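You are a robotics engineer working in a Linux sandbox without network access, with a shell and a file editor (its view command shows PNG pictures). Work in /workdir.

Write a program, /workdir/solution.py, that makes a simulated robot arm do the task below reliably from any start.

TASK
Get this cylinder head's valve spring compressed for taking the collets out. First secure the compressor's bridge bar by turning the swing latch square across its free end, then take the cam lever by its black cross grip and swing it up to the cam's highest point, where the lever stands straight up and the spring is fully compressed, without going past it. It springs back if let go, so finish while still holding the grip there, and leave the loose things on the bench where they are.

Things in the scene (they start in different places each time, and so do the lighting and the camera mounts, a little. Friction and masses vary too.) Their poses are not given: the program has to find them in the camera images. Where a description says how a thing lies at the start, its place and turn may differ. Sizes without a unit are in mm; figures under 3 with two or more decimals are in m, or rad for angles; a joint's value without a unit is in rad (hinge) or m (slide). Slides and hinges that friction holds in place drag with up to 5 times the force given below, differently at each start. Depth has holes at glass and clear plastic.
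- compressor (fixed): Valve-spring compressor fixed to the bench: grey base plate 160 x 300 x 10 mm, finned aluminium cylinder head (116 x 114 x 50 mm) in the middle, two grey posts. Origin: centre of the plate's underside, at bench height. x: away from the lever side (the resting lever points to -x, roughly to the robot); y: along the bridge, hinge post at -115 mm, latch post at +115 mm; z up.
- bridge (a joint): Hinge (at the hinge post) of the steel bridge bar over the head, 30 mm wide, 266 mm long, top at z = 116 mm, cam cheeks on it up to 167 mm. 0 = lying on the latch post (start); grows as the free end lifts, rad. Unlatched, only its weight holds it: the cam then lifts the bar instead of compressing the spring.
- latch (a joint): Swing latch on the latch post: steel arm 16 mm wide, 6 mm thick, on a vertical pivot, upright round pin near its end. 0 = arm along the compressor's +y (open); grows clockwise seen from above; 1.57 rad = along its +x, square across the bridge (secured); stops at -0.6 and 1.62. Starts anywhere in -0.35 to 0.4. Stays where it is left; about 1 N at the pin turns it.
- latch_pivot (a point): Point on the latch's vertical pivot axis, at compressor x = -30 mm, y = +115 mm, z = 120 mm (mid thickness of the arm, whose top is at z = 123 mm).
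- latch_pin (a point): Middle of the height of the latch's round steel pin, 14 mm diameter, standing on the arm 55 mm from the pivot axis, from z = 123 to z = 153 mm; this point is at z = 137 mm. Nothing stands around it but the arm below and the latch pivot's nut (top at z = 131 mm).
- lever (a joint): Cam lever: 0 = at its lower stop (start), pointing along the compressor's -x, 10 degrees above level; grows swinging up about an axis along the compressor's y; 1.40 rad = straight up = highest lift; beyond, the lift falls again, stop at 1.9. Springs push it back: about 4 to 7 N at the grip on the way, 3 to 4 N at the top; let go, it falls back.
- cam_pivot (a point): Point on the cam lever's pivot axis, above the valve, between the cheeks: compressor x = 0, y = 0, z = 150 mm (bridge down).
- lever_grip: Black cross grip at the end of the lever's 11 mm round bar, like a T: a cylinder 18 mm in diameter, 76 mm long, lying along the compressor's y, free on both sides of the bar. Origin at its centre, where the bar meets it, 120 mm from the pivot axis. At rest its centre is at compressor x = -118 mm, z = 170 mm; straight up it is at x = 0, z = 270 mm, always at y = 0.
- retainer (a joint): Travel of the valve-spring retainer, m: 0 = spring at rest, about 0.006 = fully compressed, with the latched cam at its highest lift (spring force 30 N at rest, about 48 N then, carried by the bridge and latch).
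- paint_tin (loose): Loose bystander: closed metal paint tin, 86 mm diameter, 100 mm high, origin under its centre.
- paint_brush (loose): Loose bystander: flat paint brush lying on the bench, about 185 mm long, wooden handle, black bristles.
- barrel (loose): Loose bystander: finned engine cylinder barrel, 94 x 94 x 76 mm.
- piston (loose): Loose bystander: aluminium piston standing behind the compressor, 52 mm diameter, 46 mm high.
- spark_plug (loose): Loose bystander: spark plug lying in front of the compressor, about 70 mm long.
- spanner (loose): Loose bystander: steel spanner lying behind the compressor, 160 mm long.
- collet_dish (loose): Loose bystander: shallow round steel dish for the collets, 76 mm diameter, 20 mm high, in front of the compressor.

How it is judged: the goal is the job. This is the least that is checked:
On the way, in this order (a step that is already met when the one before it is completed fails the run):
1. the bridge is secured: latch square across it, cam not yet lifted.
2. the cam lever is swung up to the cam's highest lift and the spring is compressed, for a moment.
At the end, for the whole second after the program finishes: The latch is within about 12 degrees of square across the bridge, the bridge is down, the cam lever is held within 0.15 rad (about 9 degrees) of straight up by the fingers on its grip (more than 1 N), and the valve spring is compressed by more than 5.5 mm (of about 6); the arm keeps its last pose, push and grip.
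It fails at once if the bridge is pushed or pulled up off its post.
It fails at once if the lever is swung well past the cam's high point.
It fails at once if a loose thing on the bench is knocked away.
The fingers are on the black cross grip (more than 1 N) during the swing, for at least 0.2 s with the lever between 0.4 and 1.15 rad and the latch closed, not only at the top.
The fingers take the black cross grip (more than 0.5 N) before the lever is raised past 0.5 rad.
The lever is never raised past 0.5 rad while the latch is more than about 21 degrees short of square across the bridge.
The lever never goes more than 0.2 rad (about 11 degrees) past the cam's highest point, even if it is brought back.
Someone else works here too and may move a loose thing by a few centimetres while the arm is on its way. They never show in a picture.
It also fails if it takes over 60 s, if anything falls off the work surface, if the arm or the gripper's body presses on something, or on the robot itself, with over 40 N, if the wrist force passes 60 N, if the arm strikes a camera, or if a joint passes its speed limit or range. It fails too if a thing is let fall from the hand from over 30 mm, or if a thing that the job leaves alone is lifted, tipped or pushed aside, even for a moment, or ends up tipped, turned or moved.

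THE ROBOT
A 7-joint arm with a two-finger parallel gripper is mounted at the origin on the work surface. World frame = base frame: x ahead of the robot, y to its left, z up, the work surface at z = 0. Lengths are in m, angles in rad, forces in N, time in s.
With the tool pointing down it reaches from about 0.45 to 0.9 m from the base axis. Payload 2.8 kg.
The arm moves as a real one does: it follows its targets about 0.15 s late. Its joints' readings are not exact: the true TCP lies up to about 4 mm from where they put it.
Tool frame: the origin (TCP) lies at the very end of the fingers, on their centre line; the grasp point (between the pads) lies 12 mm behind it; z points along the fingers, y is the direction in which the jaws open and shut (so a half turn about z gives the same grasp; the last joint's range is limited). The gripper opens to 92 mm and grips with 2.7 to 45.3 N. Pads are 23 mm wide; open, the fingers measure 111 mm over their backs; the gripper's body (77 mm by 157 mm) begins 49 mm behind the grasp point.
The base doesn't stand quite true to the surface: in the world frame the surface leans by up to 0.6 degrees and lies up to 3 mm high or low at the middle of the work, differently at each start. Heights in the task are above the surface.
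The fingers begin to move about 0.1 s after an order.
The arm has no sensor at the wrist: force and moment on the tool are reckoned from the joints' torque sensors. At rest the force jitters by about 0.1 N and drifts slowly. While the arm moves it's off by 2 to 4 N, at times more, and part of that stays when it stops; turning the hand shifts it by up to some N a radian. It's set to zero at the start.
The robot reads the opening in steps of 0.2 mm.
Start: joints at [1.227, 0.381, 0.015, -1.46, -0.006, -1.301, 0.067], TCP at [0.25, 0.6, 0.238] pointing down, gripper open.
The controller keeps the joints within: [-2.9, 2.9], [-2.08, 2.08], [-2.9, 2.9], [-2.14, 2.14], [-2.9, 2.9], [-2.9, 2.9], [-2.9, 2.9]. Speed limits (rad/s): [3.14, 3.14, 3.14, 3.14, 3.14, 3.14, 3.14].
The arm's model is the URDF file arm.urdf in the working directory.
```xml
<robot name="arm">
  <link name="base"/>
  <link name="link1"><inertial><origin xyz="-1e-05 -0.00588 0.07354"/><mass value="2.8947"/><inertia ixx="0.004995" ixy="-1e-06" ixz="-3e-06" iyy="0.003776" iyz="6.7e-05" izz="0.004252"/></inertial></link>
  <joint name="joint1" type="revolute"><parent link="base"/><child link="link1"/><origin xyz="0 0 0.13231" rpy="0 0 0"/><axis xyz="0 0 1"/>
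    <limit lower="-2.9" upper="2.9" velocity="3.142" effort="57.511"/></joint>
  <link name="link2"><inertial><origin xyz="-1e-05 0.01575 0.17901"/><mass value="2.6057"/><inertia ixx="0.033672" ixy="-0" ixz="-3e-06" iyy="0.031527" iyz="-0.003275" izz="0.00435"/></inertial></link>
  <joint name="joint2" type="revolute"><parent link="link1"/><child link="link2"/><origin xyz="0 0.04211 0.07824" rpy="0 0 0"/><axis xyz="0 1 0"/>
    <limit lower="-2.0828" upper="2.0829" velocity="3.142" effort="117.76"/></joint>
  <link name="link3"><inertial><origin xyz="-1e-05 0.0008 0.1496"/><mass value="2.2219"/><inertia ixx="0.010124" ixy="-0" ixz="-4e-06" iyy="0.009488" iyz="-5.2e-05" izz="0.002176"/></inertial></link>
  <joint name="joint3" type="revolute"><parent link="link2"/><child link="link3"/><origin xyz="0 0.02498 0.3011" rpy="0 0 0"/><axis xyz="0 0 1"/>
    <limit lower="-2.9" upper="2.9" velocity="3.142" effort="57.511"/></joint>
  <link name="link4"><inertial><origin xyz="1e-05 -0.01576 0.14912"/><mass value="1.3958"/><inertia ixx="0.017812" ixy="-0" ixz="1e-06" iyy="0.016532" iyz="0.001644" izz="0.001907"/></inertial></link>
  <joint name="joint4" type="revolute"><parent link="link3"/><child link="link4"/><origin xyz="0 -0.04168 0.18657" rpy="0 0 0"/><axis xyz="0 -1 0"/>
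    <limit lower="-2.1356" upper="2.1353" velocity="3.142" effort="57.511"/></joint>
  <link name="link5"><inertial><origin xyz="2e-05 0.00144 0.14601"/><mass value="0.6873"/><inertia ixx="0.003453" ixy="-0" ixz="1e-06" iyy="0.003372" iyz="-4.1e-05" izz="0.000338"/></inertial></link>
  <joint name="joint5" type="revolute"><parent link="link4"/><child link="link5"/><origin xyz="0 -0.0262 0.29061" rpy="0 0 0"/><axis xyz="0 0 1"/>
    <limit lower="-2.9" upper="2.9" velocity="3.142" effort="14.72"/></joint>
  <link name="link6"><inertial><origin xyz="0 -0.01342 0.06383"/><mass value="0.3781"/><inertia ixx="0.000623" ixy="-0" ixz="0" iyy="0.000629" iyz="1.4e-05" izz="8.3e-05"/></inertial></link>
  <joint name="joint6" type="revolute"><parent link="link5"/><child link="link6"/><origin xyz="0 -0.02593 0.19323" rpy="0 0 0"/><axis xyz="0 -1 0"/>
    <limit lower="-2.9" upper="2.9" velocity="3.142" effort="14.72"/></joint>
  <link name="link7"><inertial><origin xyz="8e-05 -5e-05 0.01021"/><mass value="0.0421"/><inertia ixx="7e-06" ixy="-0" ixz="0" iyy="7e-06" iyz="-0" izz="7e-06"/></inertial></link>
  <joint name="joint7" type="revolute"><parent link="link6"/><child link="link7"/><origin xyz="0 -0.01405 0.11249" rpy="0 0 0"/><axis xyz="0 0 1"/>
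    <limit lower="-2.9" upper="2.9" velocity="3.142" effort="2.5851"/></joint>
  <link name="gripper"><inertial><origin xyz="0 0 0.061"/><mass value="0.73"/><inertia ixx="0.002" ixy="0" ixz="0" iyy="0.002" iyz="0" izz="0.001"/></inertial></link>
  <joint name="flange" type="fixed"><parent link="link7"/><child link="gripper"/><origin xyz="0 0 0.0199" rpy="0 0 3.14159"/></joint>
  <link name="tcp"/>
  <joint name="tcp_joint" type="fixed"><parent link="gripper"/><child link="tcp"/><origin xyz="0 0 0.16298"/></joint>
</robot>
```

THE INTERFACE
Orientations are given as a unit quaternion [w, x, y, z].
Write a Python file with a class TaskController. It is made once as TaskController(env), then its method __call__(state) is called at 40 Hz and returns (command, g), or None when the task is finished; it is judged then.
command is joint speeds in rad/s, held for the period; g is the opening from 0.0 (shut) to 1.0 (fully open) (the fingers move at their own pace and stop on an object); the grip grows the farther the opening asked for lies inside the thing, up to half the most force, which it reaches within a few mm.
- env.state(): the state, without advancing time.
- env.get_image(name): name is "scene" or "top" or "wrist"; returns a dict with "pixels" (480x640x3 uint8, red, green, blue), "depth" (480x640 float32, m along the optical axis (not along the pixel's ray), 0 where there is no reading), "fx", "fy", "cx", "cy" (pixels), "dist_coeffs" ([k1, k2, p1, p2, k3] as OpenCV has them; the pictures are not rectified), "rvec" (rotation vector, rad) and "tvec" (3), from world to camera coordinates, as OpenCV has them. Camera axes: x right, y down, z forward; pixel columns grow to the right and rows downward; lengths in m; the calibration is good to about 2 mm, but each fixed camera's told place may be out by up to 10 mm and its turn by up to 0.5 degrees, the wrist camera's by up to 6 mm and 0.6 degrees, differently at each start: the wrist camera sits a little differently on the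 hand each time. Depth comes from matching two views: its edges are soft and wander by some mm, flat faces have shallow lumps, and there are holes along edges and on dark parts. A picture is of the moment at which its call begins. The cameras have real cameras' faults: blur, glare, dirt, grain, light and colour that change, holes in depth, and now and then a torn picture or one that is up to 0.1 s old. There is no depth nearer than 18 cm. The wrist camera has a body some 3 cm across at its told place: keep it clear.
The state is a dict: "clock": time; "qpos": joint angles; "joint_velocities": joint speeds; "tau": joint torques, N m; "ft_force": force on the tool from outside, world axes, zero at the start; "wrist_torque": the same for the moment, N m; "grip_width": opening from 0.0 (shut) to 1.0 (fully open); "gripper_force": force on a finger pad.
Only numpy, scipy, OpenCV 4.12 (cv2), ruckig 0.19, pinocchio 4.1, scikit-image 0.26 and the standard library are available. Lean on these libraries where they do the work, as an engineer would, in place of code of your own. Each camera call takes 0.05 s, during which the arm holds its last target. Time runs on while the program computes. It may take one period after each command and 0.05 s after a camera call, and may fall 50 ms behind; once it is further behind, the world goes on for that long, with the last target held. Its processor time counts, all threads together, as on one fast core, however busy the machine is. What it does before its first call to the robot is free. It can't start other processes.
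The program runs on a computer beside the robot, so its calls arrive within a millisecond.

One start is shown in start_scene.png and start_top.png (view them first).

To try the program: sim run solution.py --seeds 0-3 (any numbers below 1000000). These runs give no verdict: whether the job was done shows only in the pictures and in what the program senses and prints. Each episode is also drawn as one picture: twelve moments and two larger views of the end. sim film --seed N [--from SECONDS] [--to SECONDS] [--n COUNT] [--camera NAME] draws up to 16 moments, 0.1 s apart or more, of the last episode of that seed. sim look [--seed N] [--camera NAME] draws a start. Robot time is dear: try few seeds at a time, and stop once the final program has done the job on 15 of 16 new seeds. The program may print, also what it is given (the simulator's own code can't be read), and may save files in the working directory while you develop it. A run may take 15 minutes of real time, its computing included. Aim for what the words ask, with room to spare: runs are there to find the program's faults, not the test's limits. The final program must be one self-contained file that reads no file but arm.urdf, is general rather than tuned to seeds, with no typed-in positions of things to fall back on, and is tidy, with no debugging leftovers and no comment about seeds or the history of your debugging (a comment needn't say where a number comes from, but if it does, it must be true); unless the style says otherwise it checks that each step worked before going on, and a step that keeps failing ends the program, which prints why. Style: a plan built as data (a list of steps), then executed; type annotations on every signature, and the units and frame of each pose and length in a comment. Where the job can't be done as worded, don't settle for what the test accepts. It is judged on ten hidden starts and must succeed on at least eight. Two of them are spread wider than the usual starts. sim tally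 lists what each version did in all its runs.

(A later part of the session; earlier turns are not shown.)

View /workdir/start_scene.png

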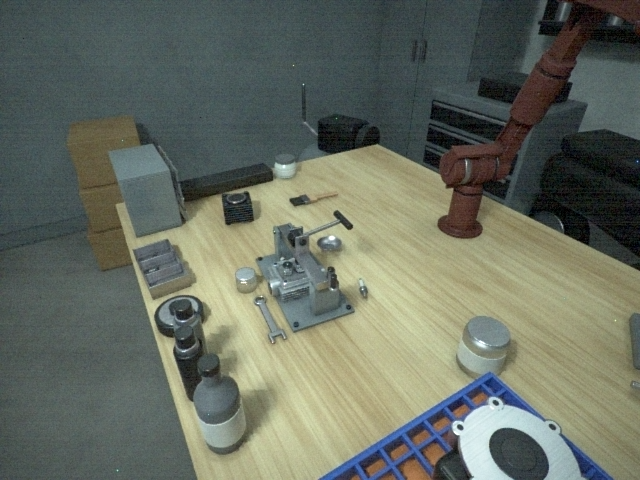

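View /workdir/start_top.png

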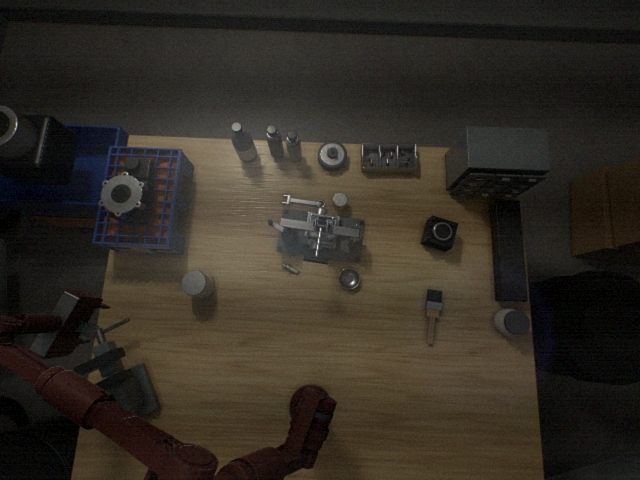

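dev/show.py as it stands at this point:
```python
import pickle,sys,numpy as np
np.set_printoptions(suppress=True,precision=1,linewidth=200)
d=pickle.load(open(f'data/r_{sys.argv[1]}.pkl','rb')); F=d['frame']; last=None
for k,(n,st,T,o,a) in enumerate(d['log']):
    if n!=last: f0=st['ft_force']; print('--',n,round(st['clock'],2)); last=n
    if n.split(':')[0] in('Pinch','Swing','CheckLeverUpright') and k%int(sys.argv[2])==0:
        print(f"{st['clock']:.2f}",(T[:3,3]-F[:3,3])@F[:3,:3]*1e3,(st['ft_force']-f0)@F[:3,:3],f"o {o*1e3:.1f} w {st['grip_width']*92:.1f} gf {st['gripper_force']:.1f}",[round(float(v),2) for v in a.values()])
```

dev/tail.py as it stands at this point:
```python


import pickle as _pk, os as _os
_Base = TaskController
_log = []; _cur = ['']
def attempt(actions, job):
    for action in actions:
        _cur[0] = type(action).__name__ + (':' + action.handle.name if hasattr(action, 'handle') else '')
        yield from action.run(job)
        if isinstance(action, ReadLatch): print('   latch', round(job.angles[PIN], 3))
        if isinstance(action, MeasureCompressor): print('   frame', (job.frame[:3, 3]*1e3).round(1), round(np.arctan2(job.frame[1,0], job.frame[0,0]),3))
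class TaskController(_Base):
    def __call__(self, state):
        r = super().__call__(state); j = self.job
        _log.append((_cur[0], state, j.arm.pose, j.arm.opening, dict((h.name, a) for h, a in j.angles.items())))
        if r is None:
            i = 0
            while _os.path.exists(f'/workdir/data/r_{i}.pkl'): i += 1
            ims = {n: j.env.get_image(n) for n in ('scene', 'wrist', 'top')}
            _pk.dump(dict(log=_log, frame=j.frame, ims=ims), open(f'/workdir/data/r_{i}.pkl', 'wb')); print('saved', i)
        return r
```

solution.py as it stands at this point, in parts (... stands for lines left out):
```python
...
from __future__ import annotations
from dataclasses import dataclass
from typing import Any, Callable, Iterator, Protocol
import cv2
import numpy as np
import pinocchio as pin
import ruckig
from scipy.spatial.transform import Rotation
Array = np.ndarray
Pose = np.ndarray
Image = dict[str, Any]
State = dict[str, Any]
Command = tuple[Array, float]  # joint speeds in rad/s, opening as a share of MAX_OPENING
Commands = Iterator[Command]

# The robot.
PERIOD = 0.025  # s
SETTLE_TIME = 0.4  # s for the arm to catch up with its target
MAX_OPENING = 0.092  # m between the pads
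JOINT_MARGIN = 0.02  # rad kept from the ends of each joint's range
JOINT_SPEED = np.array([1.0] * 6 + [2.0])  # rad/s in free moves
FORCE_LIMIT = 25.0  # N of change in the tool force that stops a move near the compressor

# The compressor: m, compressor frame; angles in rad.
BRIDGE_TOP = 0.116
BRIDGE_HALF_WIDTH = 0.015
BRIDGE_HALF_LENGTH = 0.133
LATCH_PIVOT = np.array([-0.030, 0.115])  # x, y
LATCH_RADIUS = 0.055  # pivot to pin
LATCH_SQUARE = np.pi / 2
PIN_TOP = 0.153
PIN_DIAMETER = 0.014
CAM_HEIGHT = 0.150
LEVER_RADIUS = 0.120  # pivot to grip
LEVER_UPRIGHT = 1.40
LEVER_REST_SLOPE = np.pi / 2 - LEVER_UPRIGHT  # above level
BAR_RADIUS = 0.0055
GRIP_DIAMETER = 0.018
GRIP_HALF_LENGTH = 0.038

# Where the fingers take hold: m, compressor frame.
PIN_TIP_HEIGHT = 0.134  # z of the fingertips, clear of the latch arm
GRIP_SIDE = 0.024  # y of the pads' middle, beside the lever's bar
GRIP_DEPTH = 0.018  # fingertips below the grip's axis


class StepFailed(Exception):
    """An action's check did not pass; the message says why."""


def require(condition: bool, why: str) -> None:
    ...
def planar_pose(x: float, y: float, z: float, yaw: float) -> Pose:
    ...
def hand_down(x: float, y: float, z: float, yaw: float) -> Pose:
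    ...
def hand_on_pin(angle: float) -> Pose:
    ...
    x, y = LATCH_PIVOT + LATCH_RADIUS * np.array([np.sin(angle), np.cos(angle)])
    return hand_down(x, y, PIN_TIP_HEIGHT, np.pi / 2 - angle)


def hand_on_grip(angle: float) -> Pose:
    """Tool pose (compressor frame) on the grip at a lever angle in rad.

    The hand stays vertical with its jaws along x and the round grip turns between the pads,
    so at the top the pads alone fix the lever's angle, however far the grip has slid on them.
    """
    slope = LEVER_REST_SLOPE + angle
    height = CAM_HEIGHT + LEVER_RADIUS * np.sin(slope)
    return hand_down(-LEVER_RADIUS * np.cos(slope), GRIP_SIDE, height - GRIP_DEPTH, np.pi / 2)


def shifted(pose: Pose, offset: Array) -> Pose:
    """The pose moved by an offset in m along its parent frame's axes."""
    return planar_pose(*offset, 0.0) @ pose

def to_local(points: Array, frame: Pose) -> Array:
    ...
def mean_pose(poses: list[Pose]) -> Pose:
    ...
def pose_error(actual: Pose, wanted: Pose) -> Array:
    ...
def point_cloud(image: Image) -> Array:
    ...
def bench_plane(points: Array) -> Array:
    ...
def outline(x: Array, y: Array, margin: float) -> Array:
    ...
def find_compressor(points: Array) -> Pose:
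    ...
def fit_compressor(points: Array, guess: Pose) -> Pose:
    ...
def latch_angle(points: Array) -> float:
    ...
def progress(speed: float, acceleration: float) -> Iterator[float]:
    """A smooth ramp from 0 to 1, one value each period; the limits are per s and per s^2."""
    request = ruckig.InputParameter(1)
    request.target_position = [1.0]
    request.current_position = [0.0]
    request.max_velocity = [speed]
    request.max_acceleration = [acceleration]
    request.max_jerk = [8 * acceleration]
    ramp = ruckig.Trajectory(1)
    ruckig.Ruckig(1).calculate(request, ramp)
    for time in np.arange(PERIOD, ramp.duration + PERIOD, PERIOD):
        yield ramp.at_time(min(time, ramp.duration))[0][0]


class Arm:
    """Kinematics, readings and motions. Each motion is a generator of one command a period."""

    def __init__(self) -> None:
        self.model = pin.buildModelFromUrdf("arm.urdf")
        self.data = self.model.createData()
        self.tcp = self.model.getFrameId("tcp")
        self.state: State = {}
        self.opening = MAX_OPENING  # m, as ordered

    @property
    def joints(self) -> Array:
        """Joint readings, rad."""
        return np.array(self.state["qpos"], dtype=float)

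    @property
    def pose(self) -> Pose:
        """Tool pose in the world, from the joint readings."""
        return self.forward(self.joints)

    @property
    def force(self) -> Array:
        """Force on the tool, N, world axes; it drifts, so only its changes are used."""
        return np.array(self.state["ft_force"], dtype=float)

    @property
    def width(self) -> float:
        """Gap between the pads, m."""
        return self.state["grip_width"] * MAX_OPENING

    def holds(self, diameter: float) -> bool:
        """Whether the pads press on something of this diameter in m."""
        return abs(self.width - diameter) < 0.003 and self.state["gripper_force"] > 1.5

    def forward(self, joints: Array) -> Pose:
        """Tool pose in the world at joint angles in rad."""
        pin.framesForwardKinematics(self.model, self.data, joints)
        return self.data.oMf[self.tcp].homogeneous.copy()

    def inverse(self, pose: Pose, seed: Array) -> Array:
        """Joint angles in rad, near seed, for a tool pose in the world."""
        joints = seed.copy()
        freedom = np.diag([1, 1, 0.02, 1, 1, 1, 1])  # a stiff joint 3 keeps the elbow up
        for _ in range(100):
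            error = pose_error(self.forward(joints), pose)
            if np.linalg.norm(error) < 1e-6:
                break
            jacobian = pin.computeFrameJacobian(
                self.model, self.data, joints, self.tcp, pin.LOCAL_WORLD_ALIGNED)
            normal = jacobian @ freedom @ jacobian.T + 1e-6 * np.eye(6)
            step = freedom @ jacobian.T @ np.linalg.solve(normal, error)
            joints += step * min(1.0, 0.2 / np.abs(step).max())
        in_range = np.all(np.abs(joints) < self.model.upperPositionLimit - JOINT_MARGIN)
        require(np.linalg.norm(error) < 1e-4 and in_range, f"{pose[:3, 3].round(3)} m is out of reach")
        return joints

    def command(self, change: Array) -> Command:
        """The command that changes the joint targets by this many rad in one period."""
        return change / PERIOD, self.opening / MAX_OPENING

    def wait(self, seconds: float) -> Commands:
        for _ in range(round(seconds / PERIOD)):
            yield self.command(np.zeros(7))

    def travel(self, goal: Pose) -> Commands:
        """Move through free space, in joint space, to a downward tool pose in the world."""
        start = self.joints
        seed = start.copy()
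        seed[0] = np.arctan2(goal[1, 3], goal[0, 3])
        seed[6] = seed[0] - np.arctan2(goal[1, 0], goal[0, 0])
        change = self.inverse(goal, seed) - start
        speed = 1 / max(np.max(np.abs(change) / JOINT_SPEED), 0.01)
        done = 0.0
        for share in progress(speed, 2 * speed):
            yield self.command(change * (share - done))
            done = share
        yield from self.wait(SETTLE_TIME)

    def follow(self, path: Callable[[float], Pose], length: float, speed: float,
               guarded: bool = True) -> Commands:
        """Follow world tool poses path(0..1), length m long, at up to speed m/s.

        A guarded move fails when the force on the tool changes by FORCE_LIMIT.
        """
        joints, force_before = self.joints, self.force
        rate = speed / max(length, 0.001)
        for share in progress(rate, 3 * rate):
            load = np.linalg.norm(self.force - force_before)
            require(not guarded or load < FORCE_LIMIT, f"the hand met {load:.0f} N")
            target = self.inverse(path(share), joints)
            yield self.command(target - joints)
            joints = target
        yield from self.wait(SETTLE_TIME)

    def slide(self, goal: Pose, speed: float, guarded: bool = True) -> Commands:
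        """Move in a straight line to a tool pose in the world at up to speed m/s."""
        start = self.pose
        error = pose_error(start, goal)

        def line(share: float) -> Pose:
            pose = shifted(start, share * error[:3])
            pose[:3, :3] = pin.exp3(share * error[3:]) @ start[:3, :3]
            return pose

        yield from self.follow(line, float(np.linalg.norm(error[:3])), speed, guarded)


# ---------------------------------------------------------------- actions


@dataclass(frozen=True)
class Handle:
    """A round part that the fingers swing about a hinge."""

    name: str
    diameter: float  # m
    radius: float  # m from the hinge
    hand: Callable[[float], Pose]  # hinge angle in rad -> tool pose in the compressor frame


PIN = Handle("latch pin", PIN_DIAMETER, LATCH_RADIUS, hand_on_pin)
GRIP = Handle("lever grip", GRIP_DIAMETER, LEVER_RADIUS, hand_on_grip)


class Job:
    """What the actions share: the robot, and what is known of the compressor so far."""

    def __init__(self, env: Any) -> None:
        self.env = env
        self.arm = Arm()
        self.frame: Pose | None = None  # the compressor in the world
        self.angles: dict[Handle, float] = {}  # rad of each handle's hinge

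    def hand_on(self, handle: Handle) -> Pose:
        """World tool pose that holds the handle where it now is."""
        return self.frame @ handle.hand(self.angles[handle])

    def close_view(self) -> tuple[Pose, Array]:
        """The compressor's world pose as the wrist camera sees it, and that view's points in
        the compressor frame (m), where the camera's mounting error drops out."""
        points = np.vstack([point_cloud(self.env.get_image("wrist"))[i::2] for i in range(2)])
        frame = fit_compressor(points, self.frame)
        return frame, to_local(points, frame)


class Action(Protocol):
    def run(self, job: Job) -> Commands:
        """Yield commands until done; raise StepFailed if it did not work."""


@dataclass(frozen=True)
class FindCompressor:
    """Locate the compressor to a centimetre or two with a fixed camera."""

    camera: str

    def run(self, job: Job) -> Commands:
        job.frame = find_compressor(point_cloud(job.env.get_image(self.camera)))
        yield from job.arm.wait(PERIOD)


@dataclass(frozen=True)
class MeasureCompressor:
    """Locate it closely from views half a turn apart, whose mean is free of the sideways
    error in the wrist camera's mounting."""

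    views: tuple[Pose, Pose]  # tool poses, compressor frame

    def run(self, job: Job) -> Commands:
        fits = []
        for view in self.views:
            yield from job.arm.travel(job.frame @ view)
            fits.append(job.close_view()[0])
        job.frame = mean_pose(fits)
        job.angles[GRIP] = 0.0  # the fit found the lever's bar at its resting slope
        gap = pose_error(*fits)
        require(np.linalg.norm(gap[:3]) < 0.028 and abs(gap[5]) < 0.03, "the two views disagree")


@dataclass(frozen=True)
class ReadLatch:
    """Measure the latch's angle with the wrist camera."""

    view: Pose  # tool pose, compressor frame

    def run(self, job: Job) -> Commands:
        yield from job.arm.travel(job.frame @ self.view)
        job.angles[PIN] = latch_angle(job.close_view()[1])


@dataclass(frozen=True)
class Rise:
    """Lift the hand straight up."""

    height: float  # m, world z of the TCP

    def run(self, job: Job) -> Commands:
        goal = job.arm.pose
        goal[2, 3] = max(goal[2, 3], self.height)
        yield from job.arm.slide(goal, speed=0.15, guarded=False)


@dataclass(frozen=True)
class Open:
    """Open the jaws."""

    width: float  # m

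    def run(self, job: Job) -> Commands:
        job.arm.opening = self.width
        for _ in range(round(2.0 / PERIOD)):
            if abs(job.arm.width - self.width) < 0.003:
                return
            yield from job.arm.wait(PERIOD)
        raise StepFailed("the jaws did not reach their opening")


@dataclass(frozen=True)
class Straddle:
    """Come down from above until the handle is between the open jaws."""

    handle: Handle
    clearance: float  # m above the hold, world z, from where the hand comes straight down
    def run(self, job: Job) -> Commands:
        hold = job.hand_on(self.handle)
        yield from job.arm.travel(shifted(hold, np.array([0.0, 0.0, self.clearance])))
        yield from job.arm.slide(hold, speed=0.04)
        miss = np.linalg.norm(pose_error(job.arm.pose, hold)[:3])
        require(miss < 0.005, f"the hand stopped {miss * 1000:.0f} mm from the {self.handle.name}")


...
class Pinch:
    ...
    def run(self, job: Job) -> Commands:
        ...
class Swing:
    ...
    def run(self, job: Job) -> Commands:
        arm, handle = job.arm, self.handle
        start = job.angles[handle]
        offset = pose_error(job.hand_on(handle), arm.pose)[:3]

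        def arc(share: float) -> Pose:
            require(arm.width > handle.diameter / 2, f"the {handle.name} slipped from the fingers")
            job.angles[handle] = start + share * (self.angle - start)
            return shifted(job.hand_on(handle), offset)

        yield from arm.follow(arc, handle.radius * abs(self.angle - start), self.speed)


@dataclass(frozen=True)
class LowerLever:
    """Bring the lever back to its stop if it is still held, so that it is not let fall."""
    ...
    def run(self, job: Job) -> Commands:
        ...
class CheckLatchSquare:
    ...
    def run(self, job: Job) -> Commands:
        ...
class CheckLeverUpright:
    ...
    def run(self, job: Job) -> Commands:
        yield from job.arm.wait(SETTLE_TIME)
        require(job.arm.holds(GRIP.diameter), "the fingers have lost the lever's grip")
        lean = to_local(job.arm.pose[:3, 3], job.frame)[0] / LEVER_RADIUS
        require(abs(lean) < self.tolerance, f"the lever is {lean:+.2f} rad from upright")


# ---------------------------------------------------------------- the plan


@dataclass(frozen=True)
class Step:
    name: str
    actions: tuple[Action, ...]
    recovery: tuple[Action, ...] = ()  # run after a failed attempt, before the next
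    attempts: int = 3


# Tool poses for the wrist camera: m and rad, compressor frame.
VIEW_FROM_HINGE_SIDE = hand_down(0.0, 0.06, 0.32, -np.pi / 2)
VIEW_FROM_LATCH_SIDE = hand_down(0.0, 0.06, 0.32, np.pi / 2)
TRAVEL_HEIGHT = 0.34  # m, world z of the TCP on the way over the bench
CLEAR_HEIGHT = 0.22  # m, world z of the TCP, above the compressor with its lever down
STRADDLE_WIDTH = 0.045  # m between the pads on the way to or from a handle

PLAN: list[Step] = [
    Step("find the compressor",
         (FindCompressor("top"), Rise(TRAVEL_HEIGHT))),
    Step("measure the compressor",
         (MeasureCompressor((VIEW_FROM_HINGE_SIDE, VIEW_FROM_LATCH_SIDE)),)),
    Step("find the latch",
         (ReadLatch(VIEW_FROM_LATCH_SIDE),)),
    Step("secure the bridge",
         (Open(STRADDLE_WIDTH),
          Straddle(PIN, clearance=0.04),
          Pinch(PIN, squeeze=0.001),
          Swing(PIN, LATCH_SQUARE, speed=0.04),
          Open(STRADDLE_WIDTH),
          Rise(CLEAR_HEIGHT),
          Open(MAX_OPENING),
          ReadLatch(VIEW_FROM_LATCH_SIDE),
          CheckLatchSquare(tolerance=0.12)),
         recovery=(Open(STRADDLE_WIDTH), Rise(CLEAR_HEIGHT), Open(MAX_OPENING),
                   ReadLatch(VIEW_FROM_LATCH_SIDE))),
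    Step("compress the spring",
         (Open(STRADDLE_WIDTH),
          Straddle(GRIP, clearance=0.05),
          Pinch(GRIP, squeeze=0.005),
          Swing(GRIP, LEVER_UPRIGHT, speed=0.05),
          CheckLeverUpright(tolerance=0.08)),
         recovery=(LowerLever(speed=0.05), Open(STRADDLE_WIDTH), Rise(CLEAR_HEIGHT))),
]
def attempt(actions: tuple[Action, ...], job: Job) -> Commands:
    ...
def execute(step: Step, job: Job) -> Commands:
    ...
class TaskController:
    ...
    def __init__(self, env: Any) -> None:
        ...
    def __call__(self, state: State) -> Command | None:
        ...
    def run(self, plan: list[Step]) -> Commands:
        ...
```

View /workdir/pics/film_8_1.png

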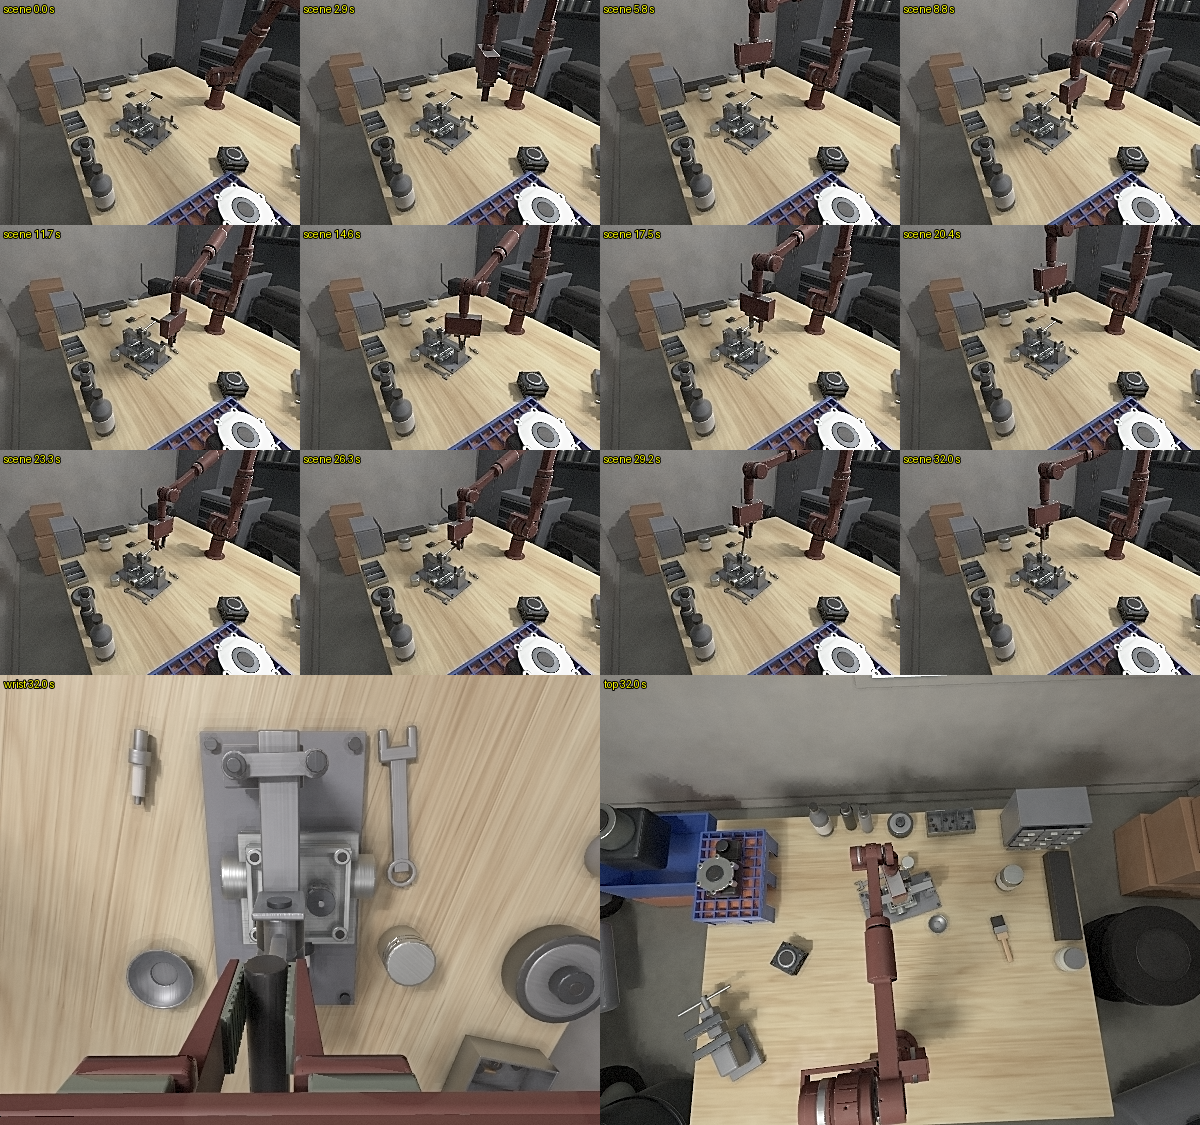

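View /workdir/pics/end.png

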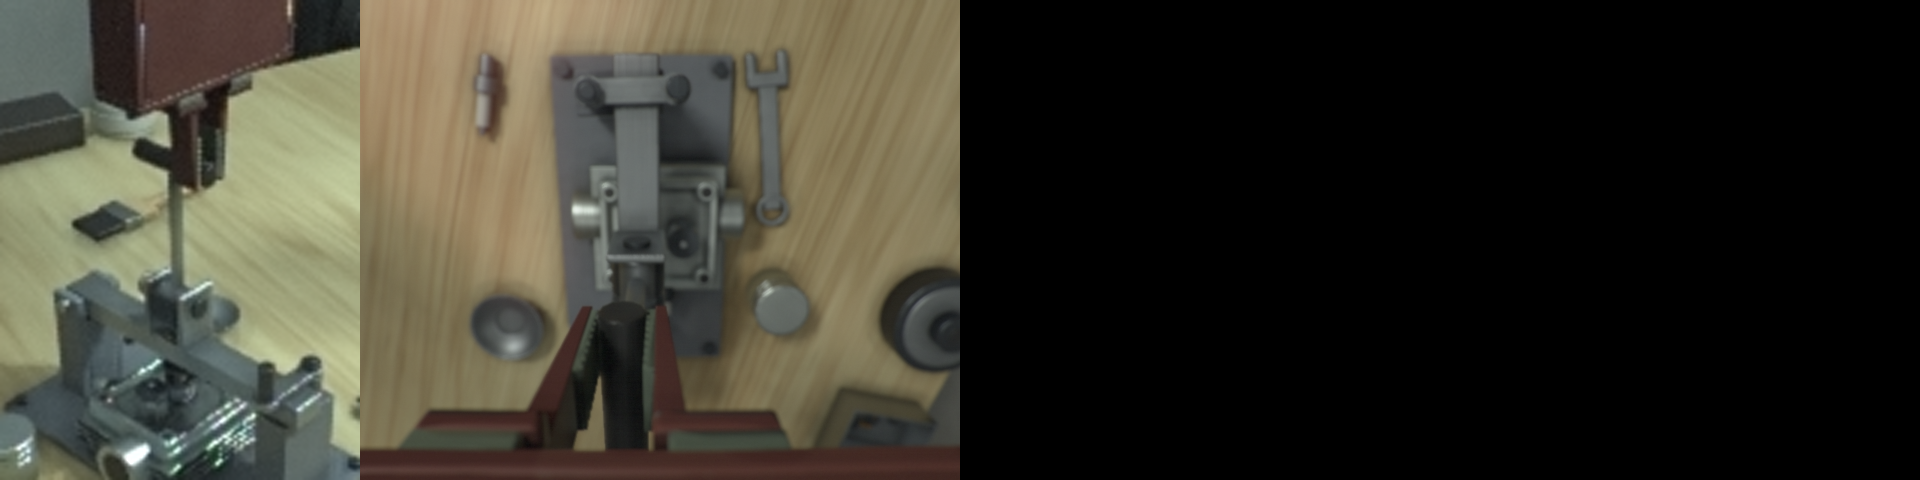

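```bash
cd /workdir; python - <<'E'
s=open('solution.py').read()
def rep(a,b):
    global s
    assert s.count(a)==1,a
    s=s.replace(a,b)
rep('''GRIP_DEPTH = 0.018  # fingertips below the grip's axis
''','''GRIP_DEPTH = 0.025  # fingertips beyond the grip's axis, with the lever at rest
GRIP_LEAN = 0.12  # rad about y, wrist away from the robot, so the elbow need not fold fully
''')
rep('''    The hand stays vertical with its jaws along x and the round grip turns between the pads,
    so at the top the pads alone fix the lever's angle, however far the grip has slid on them.
    """
    slope = LEVER_REST_SLOPE + angle
    height = CAM_HEIGHT + LEVER_RADIUS * np.sin(slope)
    return hand_down(-LEVER_RADIUS * np.cos(slope), GRIP_SIDE, height - GRIP_DEPTH, np.pi / 2)
''','''    The hand does not turn with the lever: the round grip rolls along the loaded pad towards the
    fingertips. At the top the pads face along the grip's path, so they fix the lever's angle.
    """
    slope = LEVER_REST_SLOPE + angle
    pose = hand_down(-LEVER_RADIUS * np.cos(slope), GRIP_SIDE,
                     CAM_HEIGHT + LEVER_RADIUS * np.sin(slope), np.pi / 2)
    pose[:3, :3] = Rotation.from_euler("y", GRIP_LEAN).as_matrix() @ pose[:3, :3]
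    return shifted(pose, pose[:3, 2] * (GRIP_DEPTH - angle * GRIP_DIAMETER / 2))
''')
rep('''FORCE_LIMIT = 25.0  # N of change in the tool force that stops a move near the compressor
''','''APPROACH_FORCE = 15.0  # N of change in the tool force that stops an approach
SWING_FORCE = 30.0  # N of change in the tool force that stops a swing
''')
rep('''               guarded: bool = True) -> Commands:
        """Follow world tool poses path(0..1), length m long, at up to speed m/s.

        A guarded move fails when the force on the tool changes by FORCE_LIMIT.''','''               max_force: float) -> Commands:
        """Follow world tool poses path(0..1), length m long, at up to speed m/s.

        The move fails if the force on the tool changes by max_force N.''')
rep("not guarded or load < FORCE_LIMIT","load < max_force")
rep("speed: float, guarded: bool = True) -> Commands:","speed: float, max_force: float = np.inf) -> Commands:")
rep("speed, guarded)","speed, max_force)")
rep("speed=0.15, guarded=False)","speed=0.15)")
rep("slide(hold, speed=0.04)","slide(hold, speed=0.04, max_force=APPROACH_FORCE)")
rep("abs(self.angle - start), self.speed)","abs(self.angle - start), self.speed, SWING_FORCE)")
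rep("# m above the hold, world z, from where the hand comes straight down","# m back from the hold, along the tool's z, where the approach begins")
rep("shifted(hold, np.array([0.0, 0.0, self.clearance]))","shifted(hold, -self.clearance * hold[:3, 2])")
rep("Straddle(GRIP, clearance=0.05)","Straddle(GRIP, clearance=0.06)")
rep('''        lean = to_local(job.arm.pose[:3, 3], job.frame)[0] / LEVER_RADIUS
        require(abs(lean) < self.tolerance, f"the lever is {lean:+.2f} rad from upright")''','''        upright = job.frame @ GRIP.hand(LEVER_UPRIGHT)
        past = to_local(job.arm.pose[:3, 3], upright)[1] / LEVER_RADIUS
        require(abs(past) < self.tolerance, f"the lever is {past:+.2f} rad from upright")''')
open('solution.py','w').write(s)
t=open('dev/tail.py').read()
t=t.replace("in j.angles.items())))","in j.angles.items())))\n        state['cmd'] = None if r is None else r[0]")
open('dev/tail.py','w').write(t)
E
cat solution.py dev/tail.py > dev/dbg.py; sim run dev/dbg.py --seeds 1-2; python dev/show.py 1 8 | sed -n '/Pinch:lever/,$p'; python dev/show.py 2 8
```

```text
seed 1: ran (30.35 s, 0.15 s of it while the program computed)
  peaks (forces smoothed over 0.04 s; joint_speed as a share of its limit): {'wrist_N': 33.41, 'joint_speed': 0.64}
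  printed:
      1.8 s  done: find the compressor
       frame [560.4 -23.4   2.9] 0.29
      6.6 s  done: measure the compressor
       latch -0.099
      7.5 s  done: find the latch
       latch 1.571
     20.1 s  done: secure the bridge
    compress the spring: attempt 1 failed: the hand met 30 N
    Stopped: could not compress the spring: the hand met 30 N
    saved 1
seed 2: ran (31.72 s, 0.14 s of it while the program computed)
  peaks (forces smoothed over 0.04 s; joint_speed as a share of its limit): {'wrist_N': 32.57, 'joint_speed': 0.64}
  printed:
      1.8 s  done: find the compressor
       frame [580.9  32.7  -1. ] -0.223
      6.5 s  done: measure the compressor
       latch 0.139
      7.4 s  done: find the latch
       latch 1.56
     19.6 s  done: secure the bridge
    compress the spring: attempt 1 failed: the hand met 31 N
    Stopped: could not compress the spring: the hand met 30 N
    saved 1
seed 1 drawn, picture: /workdir/pics/film_10_1.png
seed 2 drawn, picture: /workdir/pics/film_10_2.png
2 run
-- Pinch:lever grip 23.77
23.79 [-121.6   23.6  145.4] [0. 0. 0.] o 29.4 w 45.0 gf 0.0 [0.0, 1.56]
23.99 [-121.6   23.6  145.4] [0.1 0.  0.1] o 27.0 w 30.8 gf 0.0 [0.0, 1.56]
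24.19 [-121.6   23.6  145.4] [0.2 0.1 0.1] o 24.6 w 26.6 gf 0.0 [0.0, 1.56]
24.39 [-121.6   23.6  145.4] [0.2 0.  0.1] o 22.2 w 24.1 gf 0.0 [0.0, 1.56]
24.59 [-121.6   23.6  145.4] [ 0.2 -0.   0.2] o 19.8 w 21.8 gf 0.0 [0.0, 1.56]
24.79 [-121.6   23.6  145.4] [ 0.1 -0.   0.2] o 17.4 w 19.4 gf 0.0 [0.0, 1.56]
24.99 [-121.2   23.6  145.4] [ 2.2  0.6 -1. ] o 15.0 w 17.1 gf 11.4 [0.0, 1.56]
25.19 [-121.2   23.6  145.3] [ 2.2  0.4 -0.9] o 13.0 w 16.9 gf 22.7 [0.0, 1.56]
25.39 [-121.2   23.6  145.3] [ 2.1  0.4 -0.7] o 13.0 w 16.9 gf 22.7 [0.0, 1.56]
25.59 [-121.2   23.6  145.3] [ 2.8  0.6 -0.7] o 13.0 w 16.9 gf 22.7 [0.0, 1.56]
-- Swing:lever grip 25.79
25.79 [-121.2   23.6  145.3] [0. 0. 0.] o 13.0 w 16.9 gf 22.7 [0.0, 1.56]
25.99 [-121.2   23.6  145.2] [ 1.   0.3 -0.2] o 13.0 w 16.9 gf 22.7 [0.02, 1.56]
26.19 [-121.1   23.5  146.9] [ 2.7  0.2 -5.7] o 13.0 w 16.9 gf 22.7 [0.08, 1.56]
26.39 [-119.9   23.3  153.2] [  2.6   0.2 -12.1] o 13.0 w 16.9 gf 22.7 [0.16, 1.56]
26.59 [-117.5   23.2  161.9] [  3.2  -0.8 -15.6] o 13.0 w 16.9 gf 22.7 [0.25, 1.56]
26.79 [-113.8   23.1  171.3] [  3.7  -0.2 -15.4] o 13.0 w 16.9 gf 22.7 [0.33, 1.56]
26.99 [-109.4   23.1  180.2] [  4.    1.  -17.7] o 13.0 w 16.9 gf 22.7 [0.41, 1.56]
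27.19 [-103.4   23.   189.5] [  7.5   1.4 -21.9] o 13.0 w 16.9 gf 22.7 [0.5, 1.56]
27.39 [-96.8  22.9 197.8] [  9.6   2.2 -26.6] o 13.0 w 16.9 gf 22.7 [0.58, 1.56]
27.59 [-90.7  22.8 205. ] [  8.9   1.6 -26.8] o 13.0 w 16.9 gf 22.6 [0.66, 1.56]
27.79 [-84.5  22.8 211.7] [  7.7   3.2 -27.7] o 13.0 w 16.9 gf 22.6 [0.75, 1.56]
27.99 [-77.9  22.8 218. ] [  5.3   2.7 -27.7] o 13.0 w 16.9 gf 22.6 [0.83, 1.56]
28.19 [-70.8  22.8 223.8] [  3.1   2.1 -26.4] o 13.0 w 16.9 gf 22.6 [0.91, 1.56]
28.39 [-62.7  22.8 229.5] [  1.2   0.3 -27.7] o 13.0 w 16.9 gf 22.6 [1.0, 1.56]
28.59 [-53.7  22.8 234.8] [  2.5   0.7 -32.1] o 13.0 w 16.9 gf 22.6 [1.01, 1.56]
28.79 [-52.2  22.8 235.7] [  4.4   1.2 -34.8] o 13.0 w 16.9 gf 22.6 [1.01, 1.56]
-- LowerLever 28.84
Traceback (most recent call last):
  File "/workdir/dev/show.py", line 3, in <module>
    d=pickle.load(open(f'data/r_{sys.argv[1]}.pkl','rb')); F=d['frame']; last=None
                  ~~~~^^^^^^^^^^^^^^^^^^^^^^^^^^^^^^^^^^
FileNotFoundError: [Errno 2] No such file or directory: 'data/r_2.pkl'
```

```bash
cd /workdir; sim film --seed 2 --from 24.5 --to 29 --n 6 --camera wrist; python - <<'E'
import pickle,numpy as np
from solution import *
np.set_printoptions(suppress=True,precision=1,linewidth=200)
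d=pickle.load(open('data/r_1.pkl','rb')); a=Arm(); F=d['frame']
q=d['log'][0][1]['qpos'].copy(); H=[]
for k,(n,st,T,o,an) in enumerate(d['log']):
    H.append(q.copy())
    if k%12==0 and st['clock']>19: print(n[:8],round(st['clock'],2),(st['qpos']-H[max(0,k-6)])*1e3,st['tau'],st['ft_force']@F[:3,:3],st['wrist_torque']@F[:3,:3])
    if st['cmd'] is not None: q+=st['cmd']*.025
E
```

```text
picture: /workdir/pics/part_0_2.png
ReadLatc 19.09 [ 2.1  0.1 -2.7 -0.  -0.1 -2.5  9.2] [ -1.6 -22.1   0.4  13.3  -0.2  -0.1  -0. ] [-0.2  0.4 -2. ] [-0.   0.2  0. ]
ReadLatc 19.39 [ 1.5 -0.1 -2.3 -0.  -0.1 -2.3 -1.3] [ -1.8 -22.2  -0.   13.2  -0.2   0.3   0. ] [ 0.3  1.  -1.7] [-0.   0.1  0.1]
Open 19.79 [ 1.3 -0.1 -2.3 -0.  -0.1 -0.4 -1.6] [ -1.9 -21.6  -0.1  13.4  -0.2   0.3   0.1] [-0.1  0.9 -1.6] [-0.   0.1  0.1]
Straddle 20.09 [ 1.2 -0.1 -2.3  0.2 -0.1 -0.1 -1.4] [ -1.9 -21.7  -0.2  13.1  -0.2   0.4   0.1] [-0.2  0.8 -1.9] [-0.   0.1  0.1]
Straddle 20.39 [ 0.9 -2.4 -2.3 -6.4  1.4  6.8 -0.8] [ -0.3 -21.3   0.4   7.4   0.1   0.1  -0. ] [1.5 0.1 0.5] [0. 0. 0.]
Straddle 20.69 [-0.5 -0.8 -2.  -1.   0.5  3.7 -0.5] [  1.5 -19.2   0.7   8.    0.1   0.1  -0.1] [ 1.7 -0.7 -0.6] [ 0.   0.1 -0. ]
Straddle 20.99 [-1.3  1.4 -1.8  7.5 -0.9 -1.1 -0.2] [  0.8 -17.1  -0.5   7.8   0.    0.    0. ] [ 0.6  0.7 -0.4] [-0.   0.   0.1]
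Straddle 21.29 [ 0.5  0.1 -1.7  1.2 -0.1  0.4 -0.8] [  0.7 -17.1  -1.2   7.    0.1  -0.1   0. ] [1.  1.1 0.1] [-0.  -0.   0.1]
Straddle 21.59 [ 1.3  0.  -1.7  0.1 -0.1  0.4 -1. ] [  0.8 -16.7  -1.7   7.    0.1  -0.1   0. ] [1.4 0.9 0. ] [-0.  -0.   0.1]
Straddle 21.89 [ 1.4 -2.1 -2.1 -0.7 -0.1  1.3 -1. ] [  1.7 -10.2  -1.    6.8   0.2  -0.   -0.1] [ 1.5 -0.6  0.6] [ 0.  -0.1 -0. ]
Straddle 22.19 [ 1.3 -0.4 -2.3 -0.4 -0.   0.6 -1. ] [  0.9 -10.1  -1.8   6.5   0.2  -0.1  -0. ] [0.5 0.5 1.2] [-0.  -0.1  0. ]
Straddle 22.49 [ 1.3  0.2 -2.4 -0.3 -0.   0.6 -1. ] [  2.3 -10.3  -0.5   6.9   0.2   0.1  -0.2] [ 0.5 -2.   0.9] [ 0.  -0.1 -0.2]
Straddle 22.79 [ 1.3  0.3 -2.4 -0.3 -0.   0.6 -1. ] [  1.9 -10.1  -0.9   6.4   0.3   0.   -0.1] [ 0.4 -1.4  1.5] [ 0.  -0.2 -0.1]
Straddle 23.09 [ 1.3  0.2 -2.4 -0.1 -0.   0.3 -1. ] [ 1.4 -9.8 -1.3  5.9  0.3 -0.  -0.1] [ 0.  -0.5  2.4] [-0.  -0.3 -0. ]
Straddle 23.39 [ 1.2 -0.2 -2.4  0.5 -0.1 -0.8 -1. ] [  1.2 -10.   -1.5   6.2   0.2   0.   -0.1] [-0.6 -0.4  2.1] [-0.  -0.3 -0. ]
Straddle 23.69 [ 1.3 -0.1 -2.4  0.1 -0.1 -0.1 -1. ] [ 1.4 -9.7 -1.3  6.1  0.2  0.  -0.1] [-0.7 -0.7  2.5] [ 0.  -0.3 -0.1]
Pinch:le 23.99 [ 1.3 -0.  -2.4  0.1 -0.1 -0.1 -1. ] [ 1.4 -9.6 -1.3  6.   0.2  0.  -0.1] [-0.7 -0.7  2.6] [-0.  -0.3 -0.1]
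Pinch:le 24.29 [ 1.3 -0.  -2.4  0.1 -0.1 -0.1 -1. ] [ 1.4 -9.6 -1.3  5.9  0.3 -0.  -0.1] [-0.6 -0.7  2.7] [-0.  -0.3 -0.1]
Pinch:le 24.59 [ 1.3 -0.  -2.4  0.1 -0.1 -0.1 -1. ] [ 1.4 -9.6 -1.3  5.9  0.3 -0.  -0.1] [-0.6 -0.8  2.7] [ 0.  -0.3 -0.1]
Pinch:le 24.89 [ 1.3 -0.  -2.4  0.1 -0.1  0.1 -1. ] [ 1.5 -9.7 -1.3  5.9  0.3 -0.1 -0.1] [ 0.1 -0.9  2.3] [ 0.  -0.4 -0.1]
Pinch:le 25.19 [ 0.9  0.1 -2.4  0.2 -0.2  1.2 -1.6] [  1.4 -10.1  -1.2   6.1   0.3  -0.9  -0.1] [ 1.5 -0.3  1.7] [ 0.1 -0.6 -0. ]
Pinch:le 25.49 [ 1.   0.  -2.4  0.  -0.2  1.1 -1.6] [  1.4 -10.   -1.3   6.3   0.3  -1.2  -0.1] [ 1.8 -0.2  1.8] [ 0.1 -0.6 -0. ]
Swing:le 25.79 [ 1.1 -0.  -2.4 -0.2 -0.2  0.8 -1.4] [ 1.5 -9.8 -1.2  6.8  0.4 -1.5 -0. ] [2.8 0.1 2.2] [ 0.2 -0.8 -0. ]
Swing:le 26.09 [ 1.3  0.6 -2.4 -0.3 -0.1  0.2 -1.2] [  1.  -14.1  -1.2   8.4   0.4  -2.2  -0. ] [ 5.   0.7 -1.2] [ 0.3 -1.  -0. ]
Swing:le 26.39 [ 1.   5.8 -2.3 -2.2  0.9  1.1 -1.2] [ -0.4 -22.6  -1.   12.1  -0.2  -2.1  -0.1] [ 5.3  0.3 -9.9] [ 0.4 -0.7 -0.1]
Swing:le 26.69 [ 0.7  7.6 -2.3 -4.5  2.3  2.5 -1.4] [  0.5 -24.4  -0.2  13.6  -0.6  -2.4  -0.2] [  6.2  -0.8 -13. ] [ 0.5 -0.9 -0.2]
Swing:le 26.99 [ 0.4  8.5 -2.3 -5.8  2.9  3.4 -1.5] [ -0.5 -25.2  -1.2  14.4  -0.9  -2.8  -0. ] [  6.8   1.1 -15.5] [ 0.5 -1.1 -0.1]
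Swing:le 27.29 [-0.1  6.8 -2.3 -6.9  2.   7.9 -1.6] [  0.1 -21.6  -1.1  15.4  -0.6  -4.3  -0.1] [ 11.5   1.4 -22. ] [ 0.6 -1.9 -0.1]
Swing:le 27.59 [-0.3  8.  -2.3 -9.1  2.7  8.9 -0.8] [  0.1 -23.8  -1.   16.9  -0.8  -4.5  -0.1] [ 11.7   1.7 -24.7] [ 0.6 -2.1 -0.1]
Swing:le 27.89 [  0.2   8.5  -2.3 -11.6   3.9   6.9  -0.6] [ -0.7 -24.4  -1.3  18.5  -1.2  -3.9  -0.1] [  8.7   2.1 -25. ] [ 0.6 -1.7 -0.1]
Swing:le 28.19 [  1.3   8.5  -2.3 -13.8   4.5   3.9  -0.4] [ -1.4 -24.9  -1.9  20.   -1.4  -2.9  -0. ] [  5.8   2.2 -24.2] [ 0.4 -1.2 -0. ]
Swing:le 28.49 [  1.1   7.4  -2.4 -11.8   3.3   3.2  -0.8] [ -0.8 -28.7  -1.5  22.5  -1.5  -3.   -0. ] [  5.5   1.6 -30.3] [ 0.4 -1.2 -0. ]
Swing:le 28.79 [  1.5   6.7  -2.4 -12.5   2.9   3.   -0.5] [ -0.5 -30.2  -1.2  23.5  -1.4  -3.   -0.1] [  7.2   1.2 -32.7] [ 0.4 -1.5 -0.1]
LowerLev 29.09 [-0.3 11.5 -2.3 -3.8  2.9 -1.6 -0.6] [  1.8 -39.3  -1.2  18.1  -1.4  -2.   -0.1] [  6.2   0.6 -31.9] [ 0.3 -1.3 -0.1]
LowerLev 29.39 [-1.8  9.3 -2.3 -1.4  1.2  4.9 -2.1] [  2.  -36.4  -1.1  14.1  -0.9  -3.2   0.1] [ 11.2   2.  -27.5] [ 0.5 -2.2 -0.1]
LowerLev 29.69 [-2.6  7.1 -2.3  3.3 -0.5  3.9 -2.5] [  2.3 -31.   -1.   10.9  -0.3  -3.1   0.1] [ 11.7   1.7 -19.7] [ 0.4 -2.1 -0. ]
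LowerLev 29.99 [-2.8  3.8 -2.3  6.9 -2.2  1.8 -2.2] [  2.5 -24.7  -0.8   8.6   0.3  -2.3   0. ] [  8.1   0.2 -11.3] [ 0.3 -1.8 -0.1]
```

View /workdir/pics/part_0_2.png

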